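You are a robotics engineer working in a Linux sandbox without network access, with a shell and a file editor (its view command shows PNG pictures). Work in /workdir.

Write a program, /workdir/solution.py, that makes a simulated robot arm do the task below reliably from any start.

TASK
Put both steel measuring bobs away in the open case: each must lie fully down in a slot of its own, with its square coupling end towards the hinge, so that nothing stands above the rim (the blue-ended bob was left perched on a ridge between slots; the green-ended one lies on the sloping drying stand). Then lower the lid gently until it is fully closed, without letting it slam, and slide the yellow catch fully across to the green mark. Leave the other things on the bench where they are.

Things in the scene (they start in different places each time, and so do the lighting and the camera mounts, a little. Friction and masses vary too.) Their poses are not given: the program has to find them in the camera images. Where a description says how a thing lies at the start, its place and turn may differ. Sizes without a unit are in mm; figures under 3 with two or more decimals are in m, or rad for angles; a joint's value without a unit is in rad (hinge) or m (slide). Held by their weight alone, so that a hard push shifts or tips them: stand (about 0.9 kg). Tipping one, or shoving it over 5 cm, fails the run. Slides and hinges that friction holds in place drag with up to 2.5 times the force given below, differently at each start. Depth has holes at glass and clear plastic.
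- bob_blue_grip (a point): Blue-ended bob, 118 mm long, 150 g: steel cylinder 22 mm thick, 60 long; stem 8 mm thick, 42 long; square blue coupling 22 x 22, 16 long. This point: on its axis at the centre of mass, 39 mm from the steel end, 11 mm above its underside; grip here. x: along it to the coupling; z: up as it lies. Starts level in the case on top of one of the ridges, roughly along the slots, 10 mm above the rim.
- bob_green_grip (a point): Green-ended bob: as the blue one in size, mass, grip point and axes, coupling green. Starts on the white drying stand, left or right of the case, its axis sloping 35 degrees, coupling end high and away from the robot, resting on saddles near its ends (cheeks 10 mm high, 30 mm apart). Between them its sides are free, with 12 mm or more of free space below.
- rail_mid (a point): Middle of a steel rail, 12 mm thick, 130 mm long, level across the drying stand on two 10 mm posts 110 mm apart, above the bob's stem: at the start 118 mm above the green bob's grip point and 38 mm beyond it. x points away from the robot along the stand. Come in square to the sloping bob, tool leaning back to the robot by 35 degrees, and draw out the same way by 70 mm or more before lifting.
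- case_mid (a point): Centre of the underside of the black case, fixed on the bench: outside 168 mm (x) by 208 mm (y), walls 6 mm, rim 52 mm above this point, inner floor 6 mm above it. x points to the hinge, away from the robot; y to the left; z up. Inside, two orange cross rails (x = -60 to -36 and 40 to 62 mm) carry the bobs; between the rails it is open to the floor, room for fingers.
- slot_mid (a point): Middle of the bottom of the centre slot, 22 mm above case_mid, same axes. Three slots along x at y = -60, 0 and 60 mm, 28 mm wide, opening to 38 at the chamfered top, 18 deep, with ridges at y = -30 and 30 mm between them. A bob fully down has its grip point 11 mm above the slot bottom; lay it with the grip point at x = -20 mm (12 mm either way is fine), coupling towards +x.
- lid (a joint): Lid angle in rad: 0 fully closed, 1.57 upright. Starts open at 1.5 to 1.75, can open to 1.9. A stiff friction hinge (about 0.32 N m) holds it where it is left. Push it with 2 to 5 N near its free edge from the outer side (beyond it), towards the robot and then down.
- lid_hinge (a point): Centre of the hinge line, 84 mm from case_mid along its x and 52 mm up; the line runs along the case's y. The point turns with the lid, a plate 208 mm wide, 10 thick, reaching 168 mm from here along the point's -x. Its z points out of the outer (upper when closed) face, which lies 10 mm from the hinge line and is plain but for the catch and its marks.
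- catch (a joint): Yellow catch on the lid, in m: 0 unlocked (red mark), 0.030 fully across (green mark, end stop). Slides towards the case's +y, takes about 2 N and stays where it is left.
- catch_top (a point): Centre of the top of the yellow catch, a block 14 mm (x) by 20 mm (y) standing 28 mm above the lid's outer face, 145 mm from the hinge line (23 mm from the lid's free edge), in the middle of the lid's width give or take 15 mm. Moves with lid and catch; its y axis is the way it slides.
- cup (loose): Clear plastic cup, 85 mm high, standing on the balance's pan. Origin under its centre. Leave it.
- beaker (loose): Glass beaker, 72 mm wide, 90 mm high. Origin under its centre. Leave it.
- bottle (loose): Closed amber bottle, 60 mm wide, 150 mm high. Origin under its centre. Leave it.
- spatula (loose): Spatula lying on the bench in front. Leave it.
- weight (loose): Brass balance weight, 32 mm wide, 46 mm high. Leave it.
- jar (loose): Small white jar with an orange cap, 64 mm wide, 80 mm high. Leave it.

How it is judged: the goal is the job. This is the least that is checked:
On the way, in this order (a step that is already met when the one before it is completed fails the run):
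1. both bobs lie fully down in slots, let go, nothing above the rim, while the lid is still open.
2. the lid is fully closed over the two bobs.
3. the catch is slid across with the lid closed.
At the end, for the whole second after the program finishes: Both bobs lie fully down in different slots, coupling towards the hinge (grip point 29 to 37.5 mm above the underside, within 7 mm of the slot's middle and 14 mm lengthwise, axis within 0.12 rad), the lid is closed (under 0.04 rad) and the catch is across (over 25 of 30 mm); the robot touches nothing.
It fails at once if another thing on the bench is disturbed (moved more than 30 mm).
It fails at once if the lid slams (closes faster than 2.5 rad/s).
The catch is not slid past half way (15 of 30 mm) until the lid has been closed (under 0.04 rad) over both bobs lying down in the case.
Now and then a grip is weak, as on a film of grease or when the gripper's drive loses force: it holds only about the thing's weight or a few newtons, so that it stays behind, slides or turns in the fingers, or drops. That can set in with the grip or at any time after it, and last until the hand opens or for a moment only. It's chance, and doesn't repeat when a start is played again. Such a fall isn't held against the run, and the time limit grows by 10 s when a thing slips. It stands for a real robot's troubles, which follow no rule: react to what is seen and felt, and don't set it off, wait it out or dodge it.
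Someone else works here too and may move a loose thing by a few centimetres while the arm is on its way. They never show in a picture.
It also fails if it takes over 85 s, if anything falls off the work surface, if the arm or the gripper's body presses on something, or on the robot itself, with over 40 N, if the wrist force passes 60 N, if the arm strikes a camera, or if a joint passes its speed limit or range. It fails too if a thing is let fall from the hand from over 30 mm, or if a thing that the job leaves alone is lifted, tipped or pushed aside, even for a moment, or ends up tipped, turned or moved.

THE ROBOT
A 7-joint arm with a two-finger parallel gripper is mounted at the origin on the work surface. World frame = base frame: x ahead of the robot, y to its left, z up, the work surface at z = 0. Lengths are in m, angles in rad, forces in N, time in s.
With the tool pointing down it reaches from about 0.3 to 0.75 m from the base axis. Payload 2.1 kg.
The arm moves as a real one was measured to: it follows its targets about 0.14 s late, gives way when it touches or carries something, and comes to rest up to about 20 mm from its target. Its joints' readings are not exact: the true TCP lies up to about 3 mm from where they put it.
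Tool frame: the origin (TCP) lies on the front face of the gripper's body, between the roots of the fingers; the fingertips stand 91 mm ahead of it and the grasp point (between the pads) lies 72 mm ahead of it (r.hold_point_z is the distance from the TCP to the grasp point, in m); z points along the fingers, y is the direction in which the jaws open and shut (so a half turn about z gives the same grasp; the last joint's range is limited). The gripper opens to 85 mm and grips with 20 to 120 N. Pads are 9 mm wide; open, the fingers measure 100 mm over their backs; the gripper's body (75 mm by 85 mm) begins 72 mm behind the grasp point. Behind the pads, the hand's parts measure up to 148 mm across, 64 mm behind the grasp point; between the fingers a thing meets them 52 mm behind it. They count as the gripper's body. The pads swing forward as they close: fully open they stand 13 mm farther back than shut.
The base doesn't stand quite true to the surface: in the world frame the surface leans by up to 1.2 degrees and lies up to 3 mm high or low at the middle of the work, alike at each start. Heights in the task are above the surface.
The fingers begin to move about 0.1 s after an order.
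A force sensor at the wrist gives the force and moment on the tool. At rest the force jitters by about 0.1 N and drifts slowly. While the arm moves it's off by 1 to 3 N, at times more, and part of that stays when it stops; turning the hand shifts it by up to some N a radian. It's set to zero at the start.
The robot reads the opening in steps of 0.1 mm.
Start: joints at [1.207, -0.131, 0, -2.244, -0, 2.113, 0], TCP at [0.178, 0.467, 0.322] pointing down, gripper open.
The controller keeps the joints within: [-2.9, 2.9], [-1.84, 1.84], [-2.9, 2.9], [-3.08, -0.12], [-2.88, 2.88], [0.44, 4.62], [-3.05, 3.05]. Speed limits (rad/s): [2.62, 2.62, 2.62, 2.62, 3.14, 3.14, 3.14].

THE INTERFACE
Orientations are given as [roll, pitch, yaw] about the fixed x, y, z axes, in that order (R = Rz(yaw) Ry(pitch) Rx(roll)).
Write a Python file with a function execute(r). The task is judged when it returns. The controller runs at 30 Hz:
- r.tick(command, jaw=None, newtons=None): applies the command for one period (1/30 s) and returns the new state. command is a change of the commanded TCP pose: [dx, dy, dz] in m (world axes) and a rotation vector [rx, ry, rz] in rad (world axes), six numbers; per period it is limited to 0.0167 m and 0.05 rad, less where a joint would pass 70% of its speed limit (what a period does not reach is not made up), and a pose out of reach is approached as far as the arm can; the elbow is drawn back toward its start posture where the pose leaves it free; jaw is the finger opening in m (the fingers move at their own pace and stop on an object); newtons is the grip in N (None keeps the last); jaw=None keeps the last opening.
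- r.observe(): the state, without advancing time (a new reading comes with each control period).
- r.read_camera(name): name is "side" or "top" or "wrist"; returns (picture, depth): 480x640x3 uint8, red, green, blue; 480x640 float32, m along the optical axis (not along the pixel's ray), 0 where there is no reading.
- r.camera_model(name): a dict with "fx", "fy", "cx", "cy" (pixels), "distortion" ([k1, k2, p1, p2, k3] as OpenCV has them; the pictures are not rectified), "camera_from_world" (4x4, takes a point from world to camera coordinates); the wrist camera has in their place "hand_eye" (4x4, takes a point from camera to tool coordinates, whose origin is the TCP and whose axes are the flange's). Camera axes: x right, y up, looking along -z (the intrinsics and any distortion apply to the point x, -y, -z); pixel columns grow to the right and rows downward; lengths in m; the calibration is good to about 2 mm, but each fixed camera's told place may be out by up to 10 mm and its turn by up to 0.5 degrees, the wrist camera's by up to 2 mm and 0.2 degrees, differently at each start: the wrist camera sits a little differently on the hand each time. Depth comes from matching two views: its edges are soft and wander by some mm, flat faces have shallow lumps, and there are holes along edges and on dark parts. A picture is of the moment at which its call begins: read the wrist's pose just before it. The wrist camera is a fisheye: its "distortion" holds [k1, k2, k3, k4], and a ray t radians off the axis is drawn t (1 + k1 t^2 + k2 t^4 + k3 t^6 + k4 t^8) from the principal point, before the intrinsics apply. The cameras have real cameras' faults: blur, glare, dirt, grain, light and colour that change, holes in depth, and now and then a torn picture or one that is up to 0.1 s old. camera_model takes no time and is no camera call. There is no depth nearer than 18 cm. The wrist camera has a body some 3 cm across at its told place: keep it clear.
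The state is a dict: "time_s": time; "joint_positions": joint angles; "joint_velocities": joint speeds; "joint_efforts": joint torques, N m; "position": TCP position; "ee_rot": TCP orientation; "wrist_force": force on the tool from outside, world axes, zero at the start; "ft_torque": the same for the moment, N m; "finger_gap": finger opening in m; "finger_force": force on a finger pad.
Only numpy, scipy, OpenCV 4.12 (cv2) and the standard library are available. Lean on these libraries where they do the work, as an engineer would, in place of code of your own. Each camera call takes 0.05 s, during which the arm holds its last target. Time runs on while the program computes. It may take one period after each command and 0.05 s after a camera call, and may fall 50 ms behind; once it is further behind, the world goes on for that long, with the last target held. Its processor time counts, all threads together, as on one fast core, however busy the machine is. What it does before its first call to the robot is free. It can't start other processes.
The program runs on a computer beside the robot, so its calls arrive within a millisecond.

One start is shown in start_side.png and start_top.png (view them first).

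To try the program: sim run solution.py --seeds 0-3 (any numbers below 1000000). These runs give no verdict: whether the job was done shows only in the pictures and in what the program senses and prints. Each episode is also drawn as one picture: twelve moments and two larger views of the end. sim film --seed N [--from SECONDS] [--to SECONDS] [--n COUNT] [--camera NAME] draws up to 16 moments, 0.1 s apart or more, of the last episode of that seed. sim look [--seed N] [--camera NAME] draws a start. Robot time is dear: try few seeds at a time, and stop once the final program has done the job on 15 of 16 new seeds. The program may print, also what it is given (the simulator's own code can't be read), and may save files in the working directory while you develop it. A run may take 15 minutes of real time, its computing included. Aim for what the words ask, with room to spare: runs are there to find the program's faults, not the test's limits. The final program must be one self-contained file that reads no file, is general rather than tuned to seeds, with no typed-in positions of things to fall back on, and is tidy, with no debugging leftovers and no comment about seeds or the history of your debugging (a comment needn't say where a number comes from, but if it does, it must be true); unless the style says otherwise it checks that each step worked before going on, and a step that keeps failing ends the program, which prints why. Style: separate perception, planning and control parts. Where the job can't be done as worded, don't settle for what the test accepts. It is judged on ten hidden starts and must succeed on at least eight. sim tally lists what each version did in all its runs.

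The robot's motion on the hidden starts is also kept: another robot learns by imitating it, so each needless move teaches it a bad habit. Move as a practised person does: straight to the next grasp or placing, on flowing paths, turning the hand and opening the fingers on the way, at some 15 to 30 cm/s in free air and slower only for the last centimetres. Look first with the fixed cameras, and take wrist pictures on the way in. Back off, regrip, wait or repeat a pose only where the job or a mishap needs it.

View /workdir/start_side.png

View /workdir/start_top.png

```bash
cd /workdir; ls -la; sim --help; sim run --help; sim look --help; sim film --help; which python python3; python3 -V; nproc; python3 -c "import matplotlib"
```

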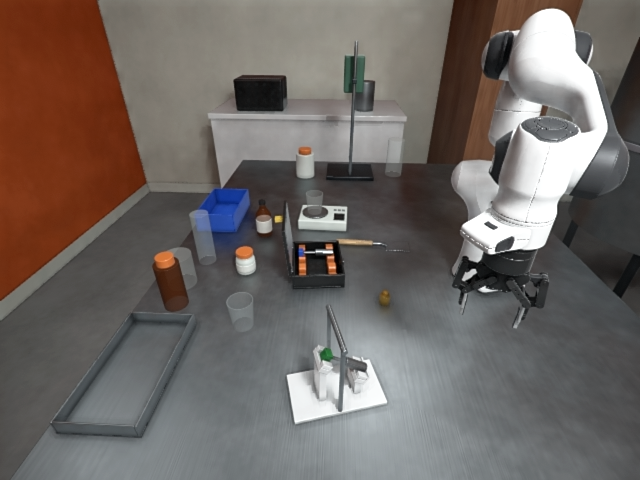

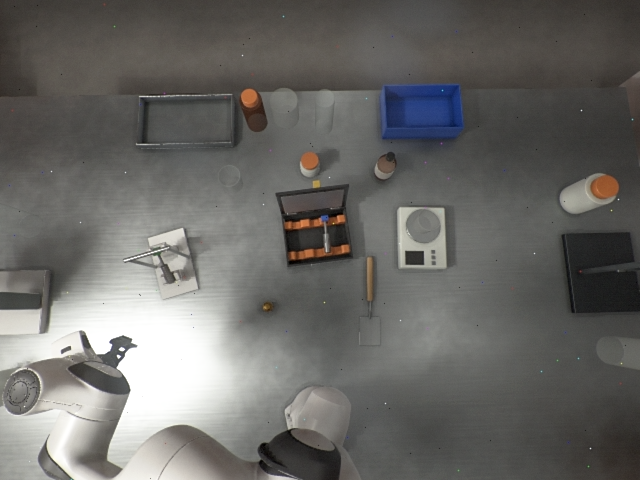

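```text
total 692
drwxr-xr-x  3 agent agent   4096 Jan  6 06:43 .
drwxr-xr-x 23 root  root    4096 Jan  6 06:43 ..
drwxr-xr-x  2 agent agent   4096 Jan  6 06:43 pics
-rw-r--r--  1 agent agent 335455 Jan  1  1970 start_side.png
-rw-r--r--  1 agent agent 358701 Jan  1  1970 start_top.png
usage: sim [-h] {run,look,film,tally} ...

positional arguments:
  {run,look,film,tally}

options:
  -h, --help            show this help message and exit
usage: sim run [-h] [--seeds SEEDS] [--film] program

positional arguments:
  program

options:
  -h, --help     show this help message and exit
  --seeds SEEDS
  --film
usage: sim look [-h] [--seed SEED] [--camera CAMERA]

options:
  -h, --help       show this help message and exit
  --seed SEED
  --camera CAMERA
usage: sim film [-h] [--seed SEED] [--from START] [--to STOP] [--n N]
                [--camera CAMERA]

options:
  -h, --help       show this help message and exit
  --seed SEED
  --from START
  --to STOP
  --n N
  --camera CAMERA
/bin/python
/bin/python3
Python 3.13.15
4
Traceback (most recent call last):
  File "<string>", line 1, in <module>
    import matplotlib
ModuleNotFoundError: No module named 'matplotlib'
```

```bash
cd /workdir; mkdir -p data; cat > grab.py <<'E'
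import numpy as np, pickle, time, os
def execute(r):
    s=r.observe()
    d={'s':s}
    for n in ('top','side','wrist'):
        d[n]=[r.read_camera(n) for _ in range(3)]
        d[n+'_m']=r.camera_model(n)
    k=len([f for f in os.listdir('data') if f.startswith('start')])
    pickle.dump(d,open('data/start_%d.pkl'%int(time.time()*1000),'wb'))
    print(s, r.hold_point_z, d['top_m'],d['side_m'],d['wrist_m'], r.observe()['time_s'], [a for a in dir(r) if a[0]!='_'])
E
time sim run grab.py --seeds 0-0; ls data pics; sim tally
```

```text
seed 0: ran (1.75 s)
  peaks (forces smoothed over 0.04 s; joint_speed as a share of its limit): {'wrist_N': 0.04, 'joint_speed': 0.0}
  printed:
    {'time_s': 0.0, 'joint_positions': array([ 1.20699648e+00, -1.31364994e-01,  7.21654594e-06, -2.24465983e+00,
           -1.28377353e-07,  2.11247486e+00,  7.02687191e-06]), 'joint_velocities': array([-0.00215648, -0.00094086, -0.00187678, -0.00025548,  0.00096162,
            0.00332353,  0.00032667]), 'joint_efforts': array([ -0.2923356 , -26.84857564,  -0.3881461 ,  23.14541022,
             0.66210783,   2.39966449,  -0.0298983 ]), 'position': array([0.17779872, 0.466983  , 0.32158998]), 'ee_rot': array([3.14159159e+00, 8.19980051e-04, 1.20699667e+00]), 'wrist_force': array([0., 0., 0.]), 'ft_torque': array([-0.00245353, -0.00158704, -0.0036905 ]), 'finger_force': 0.0, 'finger_gap': 0.08544600000000001} 0.0719 {'fx': 391.46, 'fy': 391.02, 'cx': 321.97, 'cy': 241.88, 'distortion': array([-0.05175,  0.06278,  0.00049,  0.00097, -0.02126]), 'camera_from_world': array([[-0.01016892, -0.99979134, -0.01771652, -0.02891331],
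           [ 0.98454867, -0.01310819,  0.17461986, -0.54281094],
           [-0.17481565, -0.01566708,  0.98447653, -1.18606784],
           [ 0.        ,  0.        ,  0.        ,  1.        ]])} {'fx': 346.98, 'fy': 346.98, 'cx': 322.05333333333334, 'cy': 235.42, 'distortion': array([0., 0., 0., 0., 0.]), 'camera_from_world': array([[-0.99793972, -0.06012852,  0.02238027,  0.52013028],
           [ 0.05045081, -0.51993432,  0.85271509, -0.15504363],
           [-0.03963622,  0.85208736,  0.52189664, -1.16350653],
           [ 0.        ,  0.        ,  0.        ,  1.        ]])} {'fx': 419.3, 'fy': 419.0, 'cx': 319.5, 'cy': 239.5, 'distortion': array([-0.012,  0.   ,  0.   ,  0.   ]), 'hand_eye': array([[ 5.65445475e-04, -9.58488929e-01, -2.85129188e-01,
            -8.12576958e-02],
           [-9.99999774e-01, -6.45499875e-04,  1.86789493e-04,
            -2.13489807e-02],
           [-3.63086516e-04,  2.85129018e-01, -9.58489077e-01,
            -8.18966811e-02],
           [ 0.00000000e+00,  0.00000000e+00,  0.00000000e+00,
             1.00000000e+00]])} 0.45 ['MotionError', 'camera_model', 'hold_point_z', 'observe', 'read_camera', 'tick']
1 run
data:
start_1799217842180.pkl

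pics:
version 1, grab.py: 1 runs, on seeds 0; peak wrist force 0 N, highest fall 0 mm, largest shift of a thing to be left alone 0 mm
The program as it stands hasn't run.

real	0m14.480s
user	0m0.043s
sys	0m0.009s
```

```bash
cd /workdir; time sim run grab.py --seeds 1-11 | grep -v '^   ' ; ls data pics; cat > mont.py <<'E'
import pickle,glob,cv2,numpy as np
F=sorted(glob.glob('data/start_*.pkl'))
D=[pickle.load(open(f,'rb')) for f in F]
for cam,sl in (('top',(slice(90,400),slice(80,560))),('side',(slice(140,450),slice(80,560)))):
    ims=[d[cam][0][0][sl][:,:,::-1] for d in D]
    cv2.imwrite(cam+'_m.png',np.vstack([np.hstack(ims[i:i+3]) for i in range(0,12,3)]))
for d in D:
    for c in('top','side'): print(np.linalg.inv(d[c+'_m']['camera_from_world'])[:3,3].round(3),end=' ')
    print(d['wrist_m']['hand_eye'][:3,3].round(4))
E
python mont.py
```

View /workdir/top_m.png

View /workdir/side_m.png

```text
seed 1: ran (1.75 s)
  peaks (forces smoothed over 0.04 s; joint_speed as a share of its limit): {'wrist_N': 0.04, 'joint_speed': 0.0}
  printed:
seed 2: ran (1.75 s)
  peaks (forces smoothed over 0.04 s; joint_speed as a share of its limit): {'wrist_N': 0.04, 'joint_speed': 0.0}
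  printed:
seed 3: ran (1.75 s)
  peaks (forces smoothed over 0.04 s; joint_speed as a share of its limit): {'wrist_N': 0.04, 'joint_speed': 0.0}
  printed:
seed 4: ran (1.75 s)
  peaks (forces smoothed over 0.04 s; joint_speed as a share of its limit): {'wrist_N': 0.04, 'joint_speed': 0.0}
  printed:
seed 5: ran (1.75 s)
  peaks (forces smoothed over 0.04 s; joint_speed as a share of its limit): {'wrist_N': 0.04, 'joint_speed': 0.0}
  printed:
seed 6: ran (1.75 s)
  peaks (forces smoothed over 0.04 s; joint_speed as a share of its limit): {'wrist_N': 0.04, 'joint_speed': 0.0}
  printed:
seed 7: ran (1.75 s)
  peaks (forces smoothed over 0.04 s; joint_speed as a share of its limit): {'wrist_N': 0.04, 'joint_speed': 0.0}
  printed:
seed 8: ran (1.75 s)
  peaks (forces smoothed over 0.04 s; joint_speed as a share of its limit): {'wrist_N': 0.04, 'joint_speed': 0.0}
  printed:
seed 9: ran (1.75 s)
  peaks (forces smoothed over 0.04 s; joint_speed as a share of its limit): {'wrist_N': 0.04, 'joint_speed': 0.0}
  printed:
seed 10: ran (1.75 s)
  peaks (forces smoothed over 0.04 s; joint_speed as a share of its limit): {'wrist_N': 0.04, 'joint_speed': 0.0}
  printed:
seed 11: ran (1.75 s)
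  peaks (forces smoothed over 0.04 s; joint_speed as a share of its limit): {'wrist_N': 0.04, 'joint_speed': 0.0}
  printed:
11 run
data:
start_1799217842180.pkl
start_1799217868808.pkl
start_1799217868890.pkl
start_1799217869727.pkl
start_1799217870182.pkl
start_1799217884936.pkl
start_1799217885577.pkl
start_1799217885847.pkl
start_1799217887348.pkl
start_1799217896234.pkl
start_1799217897278.pkl
start_1799217897714.pkl

pics:
[ 0.327 -0.055  1.262] [0.481 0.942 0.728] [-0.0813 -0.0213 -0.0819]
[ 0.306 -0.057  1.281] [0.496 0.927 0.757] [-0.0813 -0.0214 -0.0819]
[ 0.332 -0.045  1.29 ] [0.46  0.97  0.731] [-0.0813 -0.0213 -0.0819]
[ 0.304 -0.043  1.28 ] [0.48  0.956 0.743] [-0.0813 -0.0214 -0.0819]
[ 0.319 -0.028  1.29 ] [0.478 0.962 0.766] [-0.0813 -0.0214 -0.0819]
[ 0.342 -0.057  1.275] [0.479 0.946 0.744] [-0.0813 -0.0214 -0.0819]
[ 0.316 -0.032  1.271] [0.461 0.952 0.751] [-0.0813 -0.0214 -0.0819]
[ 0.3   -0.054  1.265] [0.461 0.94  0.751] [-0.0813 -0.0214 -0.0819]
[ 0.338 -0.038  1.279] [0.494 0.941 0.769] [-0.0813 -0.0214 -0.0819]
[ 0.319 -0.043  1.287] [0.493 0.959 0.749] [-0.0813 -0.0214 -0.0819]
[ 0.311 -0.053  1.292] [0.489 0.939 0.775] [-0.0813 -0.0214 -0.0819]
[ 0.344 -0.056  1.291] [0.498 0.964 0.77 ] [-0.0813 -0.0214 -0.0819]

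real	0m45.747s
user	0m0.070s
sys	0m0.005s
```

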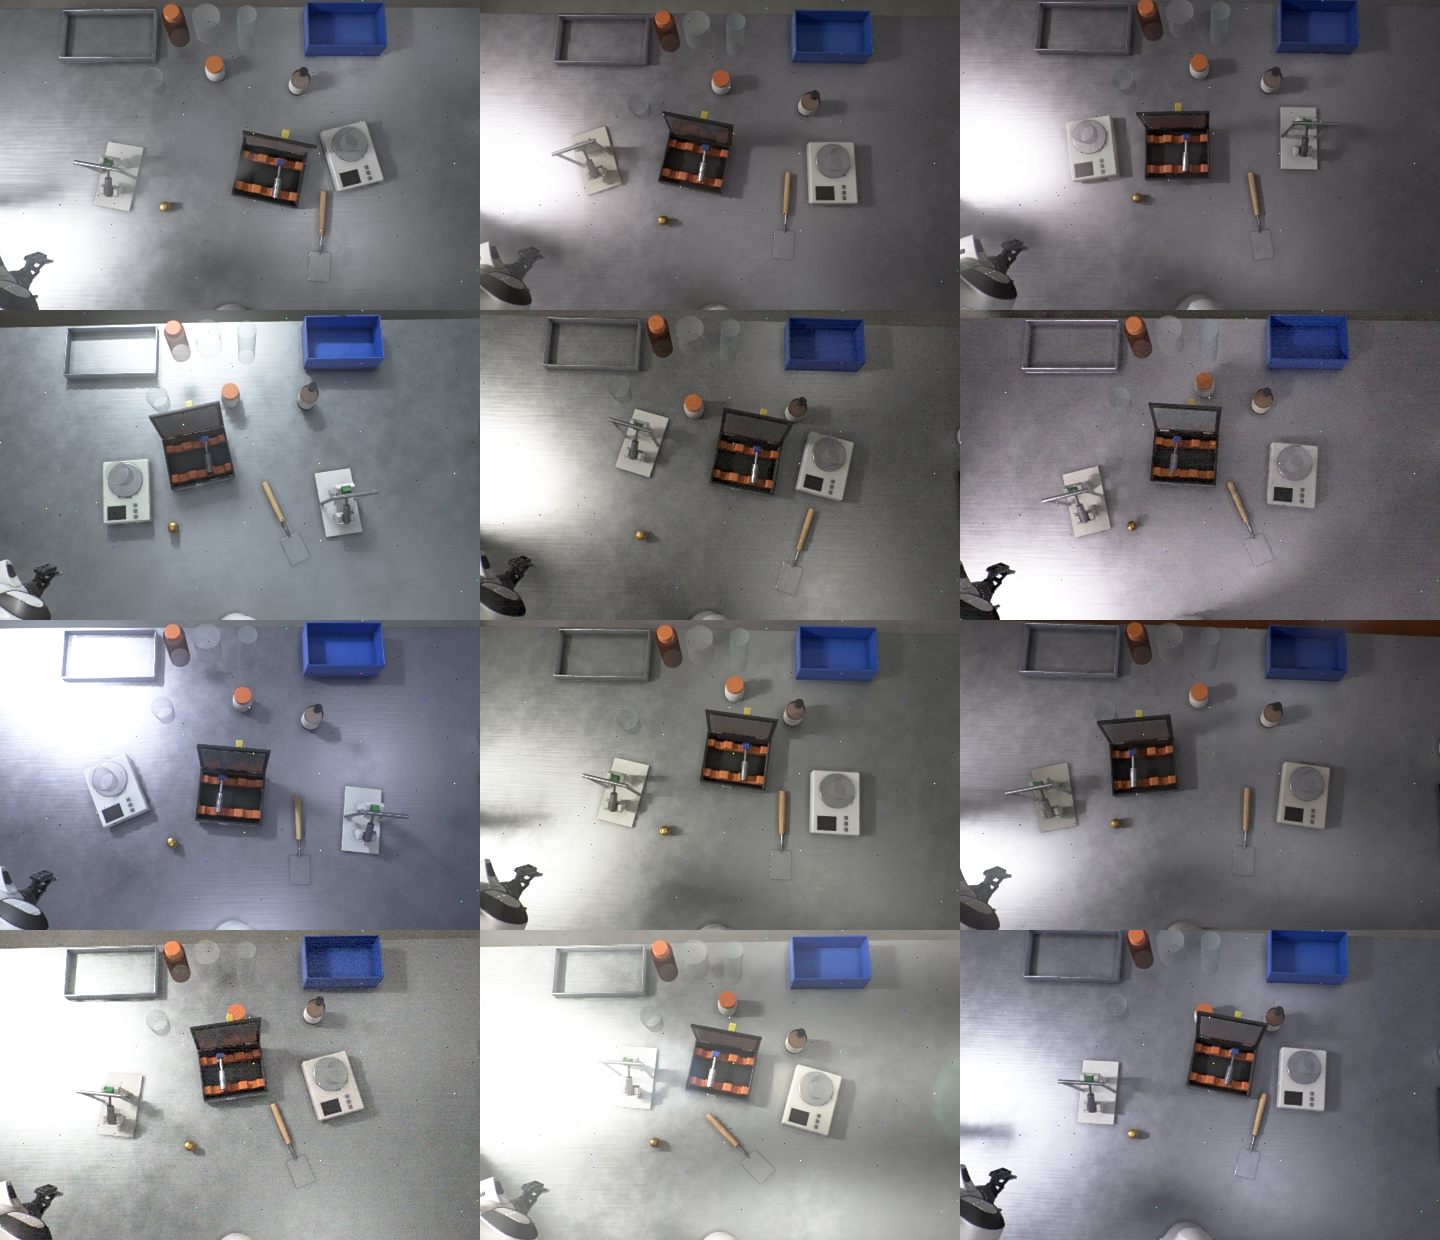

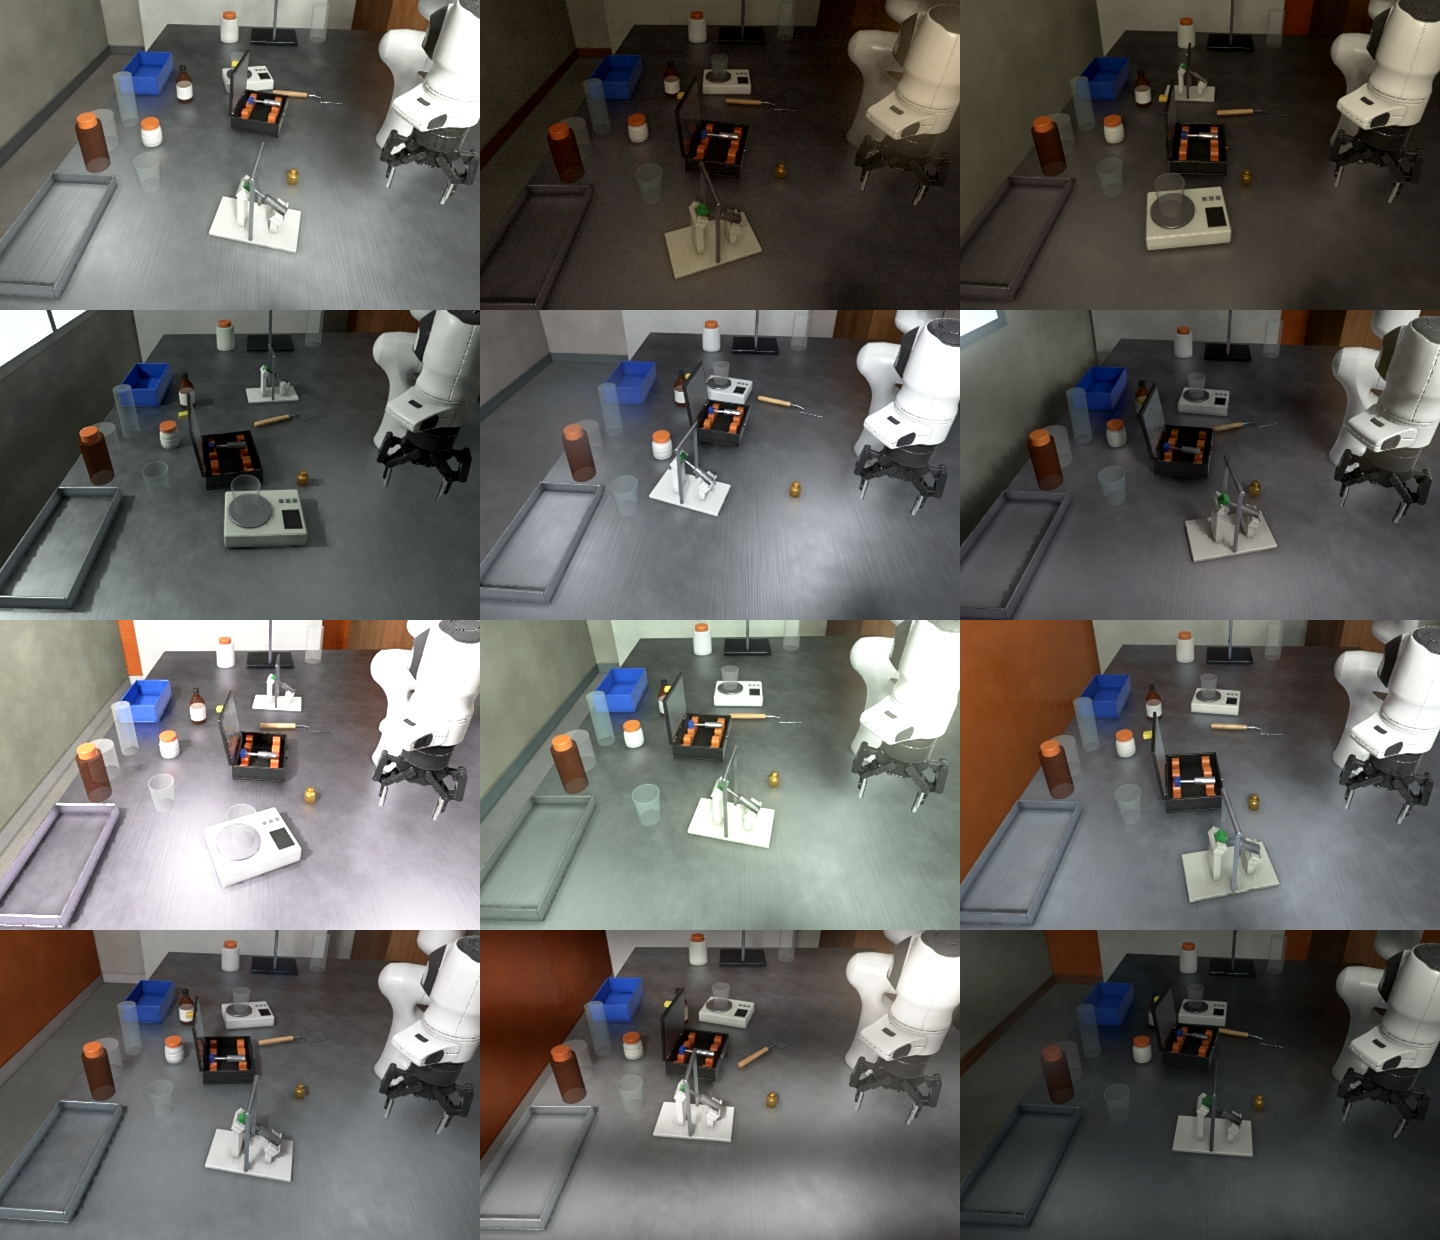

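```bash
cd /workdir; cat > util.py <<'E'
import pickle,glob,cv2,numpy as np
from scipy.spatial.transform import Rotation as Rot
def load(p='data/start_*.pkl'): return [pickle.load(open(f,'rb')) for f in sorted(glob.glob(p))]
def rays(m):
    K=np.array([[m['fx'],0,m['cx']],[0,m['fy'],m['cy']],[0,0,1]])
    uv=np.stack(np.meshgrid(np.arange(640),np.arange(480)),-1).reshape(-1,1,2).astype(float)
    n=(cv2.fisheye.undistortPoints if 'hand_eye' in m else cv2.undistortPoints)(uv,K,np.array(m['distortion'],float)).reshape(480,640,2)
    return np.dstack([n[...,0],-n[...,1],-np.ones((480,640))])
def cloud(m,dep,T=None):
    if T is None: T=np.linalg.inv(m['camera_from_world'])
    return (rays(m)*dep[...,None])@T[:3,:3].T+T[:3,3]
def hcol(z,valid,lo=-0.02,hi=0.23):
    c=cv2.applyColorMap((np.clip((z-lo)/(hi-lo),0,1)*255).astype(np.uint8),cv2.COLORMAP_TURBO); c[~valid]=0; return c
E
cat > v1.py <<'E'
from util import *
D=load(); rows=[]
for i in (0,3,10):
    d=D[i]; im,dep=d['top'][0]; P=cloud(d['top_m'],dep)
    sl=(slice(150,330),slice(130,490))
    rows.append(cv2.resize(np.hstack([im[sl][:,:,::-1],hcol(P[...,2],dep>0)[sl]]),None,fx=2.5,fy=2.5,interpolation=cv2.INTER_NEAREST))
cv2.imwrite('a.png',np.vstack(rows))
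d=D[0]; im,dep=d['side'][0]; P=cloud(d['side_m'],dep)
w,wd=d['wrist'][0]
cv2.imwrite('b.png',np.vstack([np.hstack([im[:,:,::-1],hcol(P[...,2],dep>0)]),np.hstack([w[:,:,::-1],hcol(wd,wd>0,0.1,0.6)])]))
E
python v1.py
```

View /workdir/a.png

View /workdir/b.png

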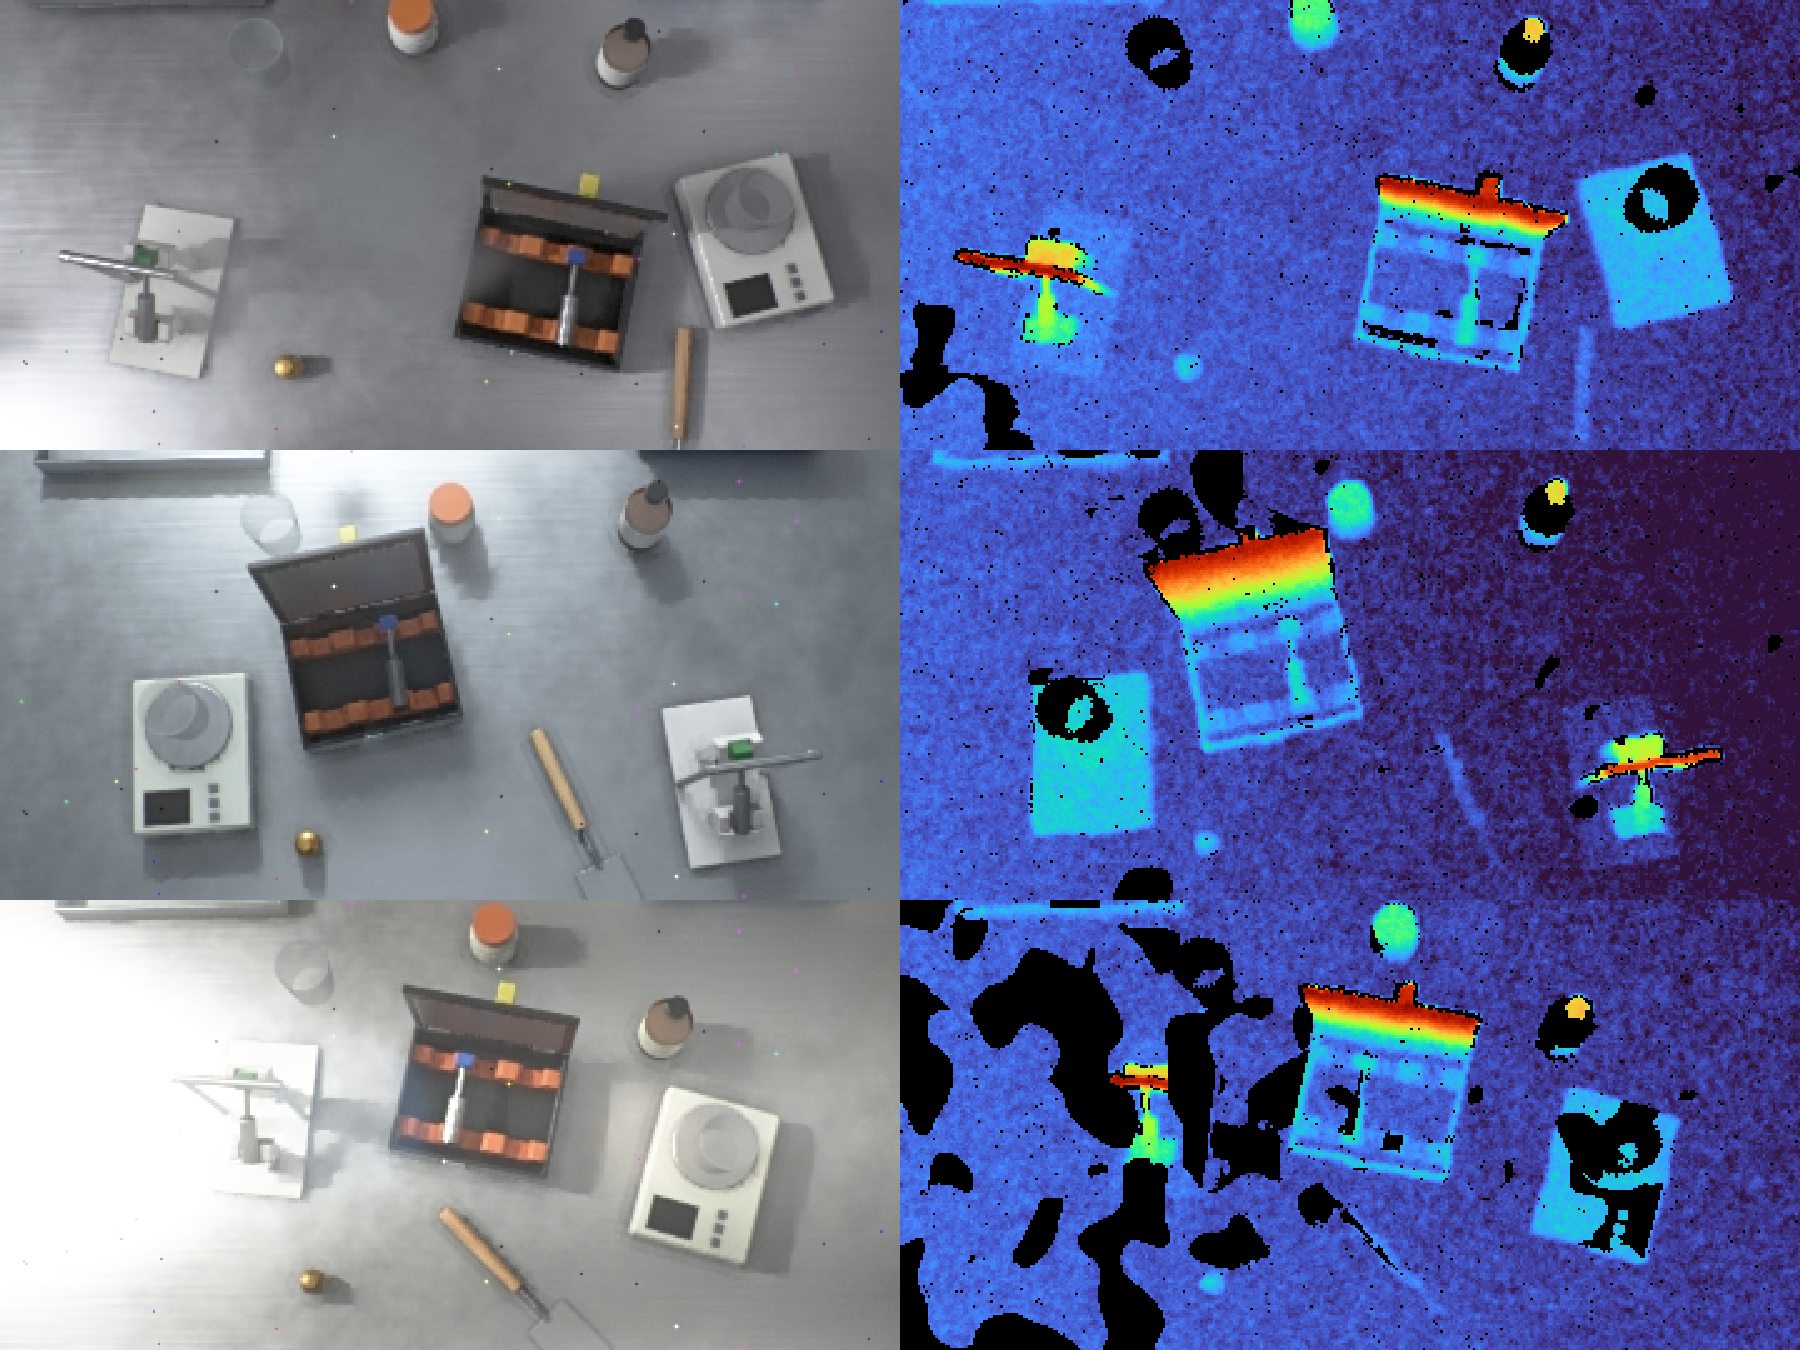

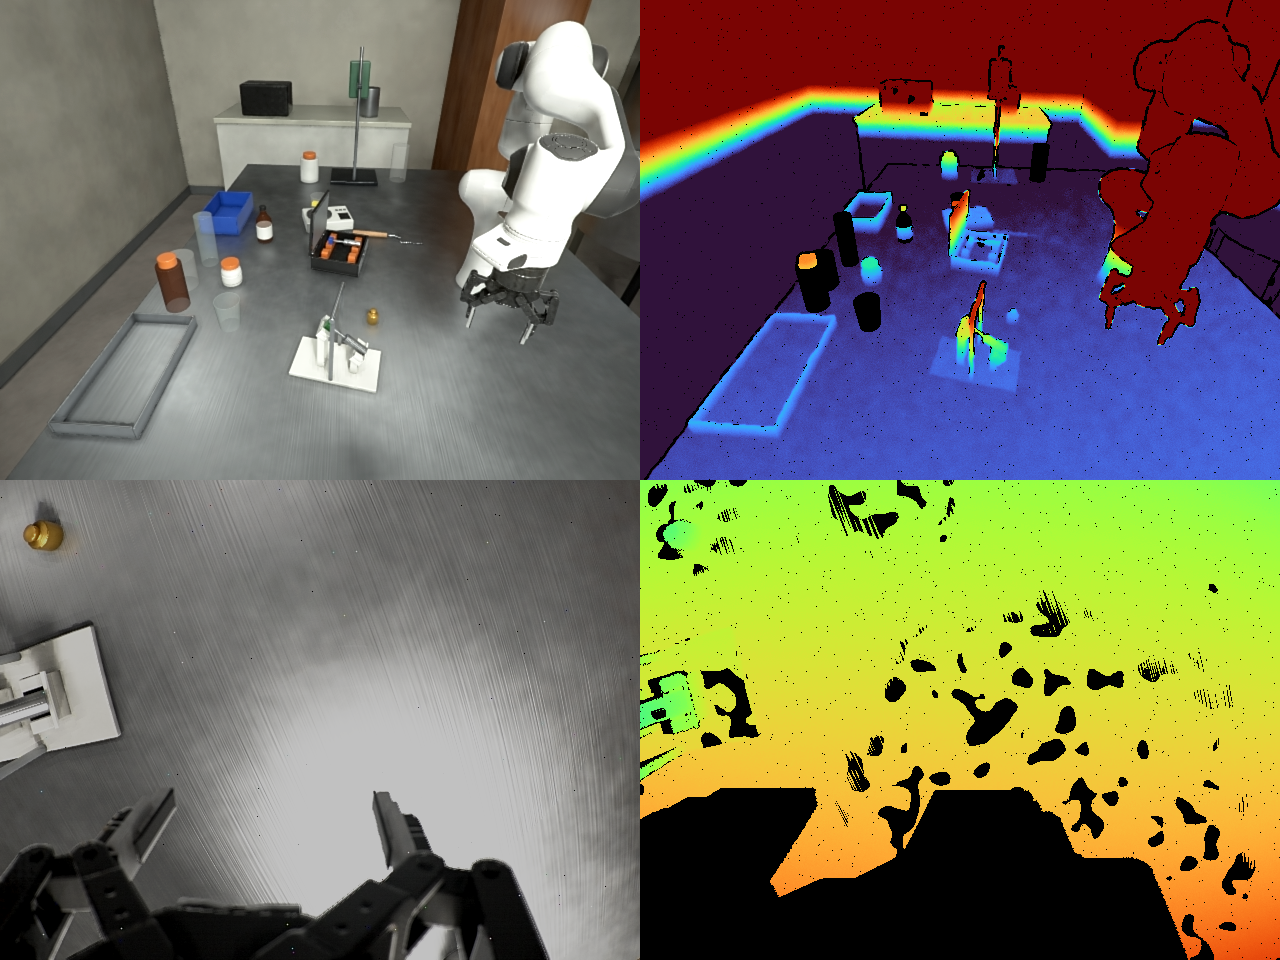

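```bash
cd /workdir; cat > v2.py <<'E'
from util import *
D=load()
def plane(P):
    P=P[::7]
    A=np.c_[P[:,:2],np.ones(len(P))]; k=np.abs(P[:,2]-np.median(P[:,2]))<0.04
    for t in (.02,.01,.006,.006):
        c=np.linalg.lstsq(A[k],P[k,2],rcond=None)[0]; k=np.abs(A@c-P[:,2])<t
    return c,np.std((A@c-P[:,2])[k])
tiles=[]
for d in D:
    t=[]
    for cam in('top','side'):
        im,dep=d[cam][0]; P=cloud(d[cam+'_m'],dep); ok=(dep>0)&(P[...,0]>.25)&(P[...,0]<.85)&(abs(P[...,1])<.6)
        c,s=plane(P[ok]); print(cam,c.round(4),round(c@[.55,0,1],4),round(s,4), 'holes',[(x[1]==0).mean().round(3) for x in d[cam]], 'anyvalid',np.all([x[1]==0 for x in d[cam]],0).mean().round(3),end=' ')
        Q=P[ok]; h=Q[:,2]-Q[:,:2]@c[:2]-c[2]; o=np.argsort(h); H=np.full((200,400),-1.)
        H[((.85-Q[o,0])/.003).astype(int),((.6-Q[o,1])/.003).astype(int)]=h[o]
        t.append(hcol(H,H>-1))
    print(); tiles.append(np.hstack(t))
cv2.imwrite('a.png',np.vstack([np.hstack(tiles[i:i+2]) for i in range(0,12,2)]))
E
python v2.py
```

View /workdir/a.png

```text
top [-0.006   0.0209  0.0042] 0.0009 0.0031 holes [np.float64(0.103), np.float64(0.097), np.float64(0.099)] anyvalid 0.042 side [-0.011   0.0229 -0.0036] -0.0096 0.0017 holes [np.float64(0.043), np.float64(0.044), np.float64(0.044)] anyvalid 0.029 
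top [-0.0069  0.0204 -0.0058] -0.0096 0.0032 holes [np.float64(0.107), np.float64(0.108), np.float64(0.118)] anyvalid 0.04 side [-0.008   0.0227 -0.0009] -0.0053 0.0017 holes [np.float64(0.081), np.float64(0.082), np.float64(0.081)] anyvalid 0.03 
top [-0.0047  0.0134  0.0071] 0.0045 0.0031 holes [np.float64(0.106), np.float64(0.112), np.float64(0.104)] anyvalid 0.046 side [-0.0012  0.0111  0.0061] 0.0055 0.0017 holes [np.float64(0.071), np.float64(0.072), np.float64(0.072)] anyvalid 0.033 
top [-0.0064  0.0267 -0.0042] -0.0078 0.0031 holes [np.float64(0.08), np.float64(0.084), np.float64(0.082)] anyvalid 0.041 side [-0.0071  0.0172 -0.001 ] -0.0049 0.0017 holes [np.float64(0.054), np.float64(0.054), np.float64(0.055)] anyvalid 0.03 
top [0.001  0.0205 0.0043] 0.0048 0.0031 holes [np.float64(0.121), np.float64(0.117), np.float64(0.119)] anyvalid 0.043 side [ 0.0037  0.0224 -0.0094] -0.0074 0.0018 holes [np.float64(0.043), np.float64(0.043), np.float64(0.045)] anyvalid 0.028 
top [-0.0035  0.0131  0.0003] -0.0016 0.0031 holes [np.float64(0.091), np.float64(0.089), np.float64(0.09)] anyvalid 0.041 side [0.0023 0.0174 0.0021] 0.0034 0.0017 holes [np.float64(0.053), np.float64(0.052), np.float64(0.054)] anyvalid 0.029 
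top [-0.0055  0.0194 -0.0011] -0.0041 0.0031 holes [np.float64(0.118), np.float64(0.115), np.float64(0.111)] anyvalid 0.045 side [-0.0029  0.0234 -0.0008] -0.0024 0.0017 holes [np.float64(0.044), np.float64(0.046), np.float64(0.046)] anyvalid 0.031 
top [ 0.0026  0.0181 -0.0012] 0.0002 0.0031 holes [np.float64(0.096), np.float64(0.093), np.float64(0.099)] anyvalid 0.042 side [-0.0036  0.0193  0.0027] 0.0007 0.0017 holes [np.float64(0.043), np.float64(0.043), np.float64(0.043)] anyvalid 0.03 
top [-0.0043  0.0196  0.0072] 0.0048 0.0031 holes [np.float64(0.088), np.float64(0.085), np.float64(0.09)] anyvalid 0.042 side [-0.0066  0.015   0.0088] 0.0052 0.0018 holes [np.float64(0.045), np.float64(0.044), np.float64(0.045)] anyvalid 0.029 
top [-0.0019  0.0197  0.0002] -0.0008 0.0031 holes [np.float64(0.157), np.float64(0.165), np.float64(0.172)] anyvalid 0.055 side [-0.0067  0.0263 -0.0136] -0.0173 0.0018 holes [np.float64(0.044), np.float64(0.043), np.float64(0.045)] anyvalid 0.029 
top [-0.0078  0.0186  0.0048] 0.0006 0.0031 holes [np.float64(0.202), np.float64(0.22), np.float64(0.209)] anyvalid 0.059 side [-0.0033  0.0208  0.0052] 0.0033 0.0017 holes [np.float64(0.044), np.float64(0.045), np.float64(0.044)] anyvalid 0.028 
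top [-0.006   0.0262  0.001 ] -0.0023 0.0031 holes [np.float64(0.109), np.float64(0.107), np.float64(0.105)] anyvalid 0.043 side [-0.0073  0.0247 -0.0026] -0.0067 0.0017 holes [np.float64(0.067), np.float64(0.07), np.float64(0.068)] anyvalid 0.028
```

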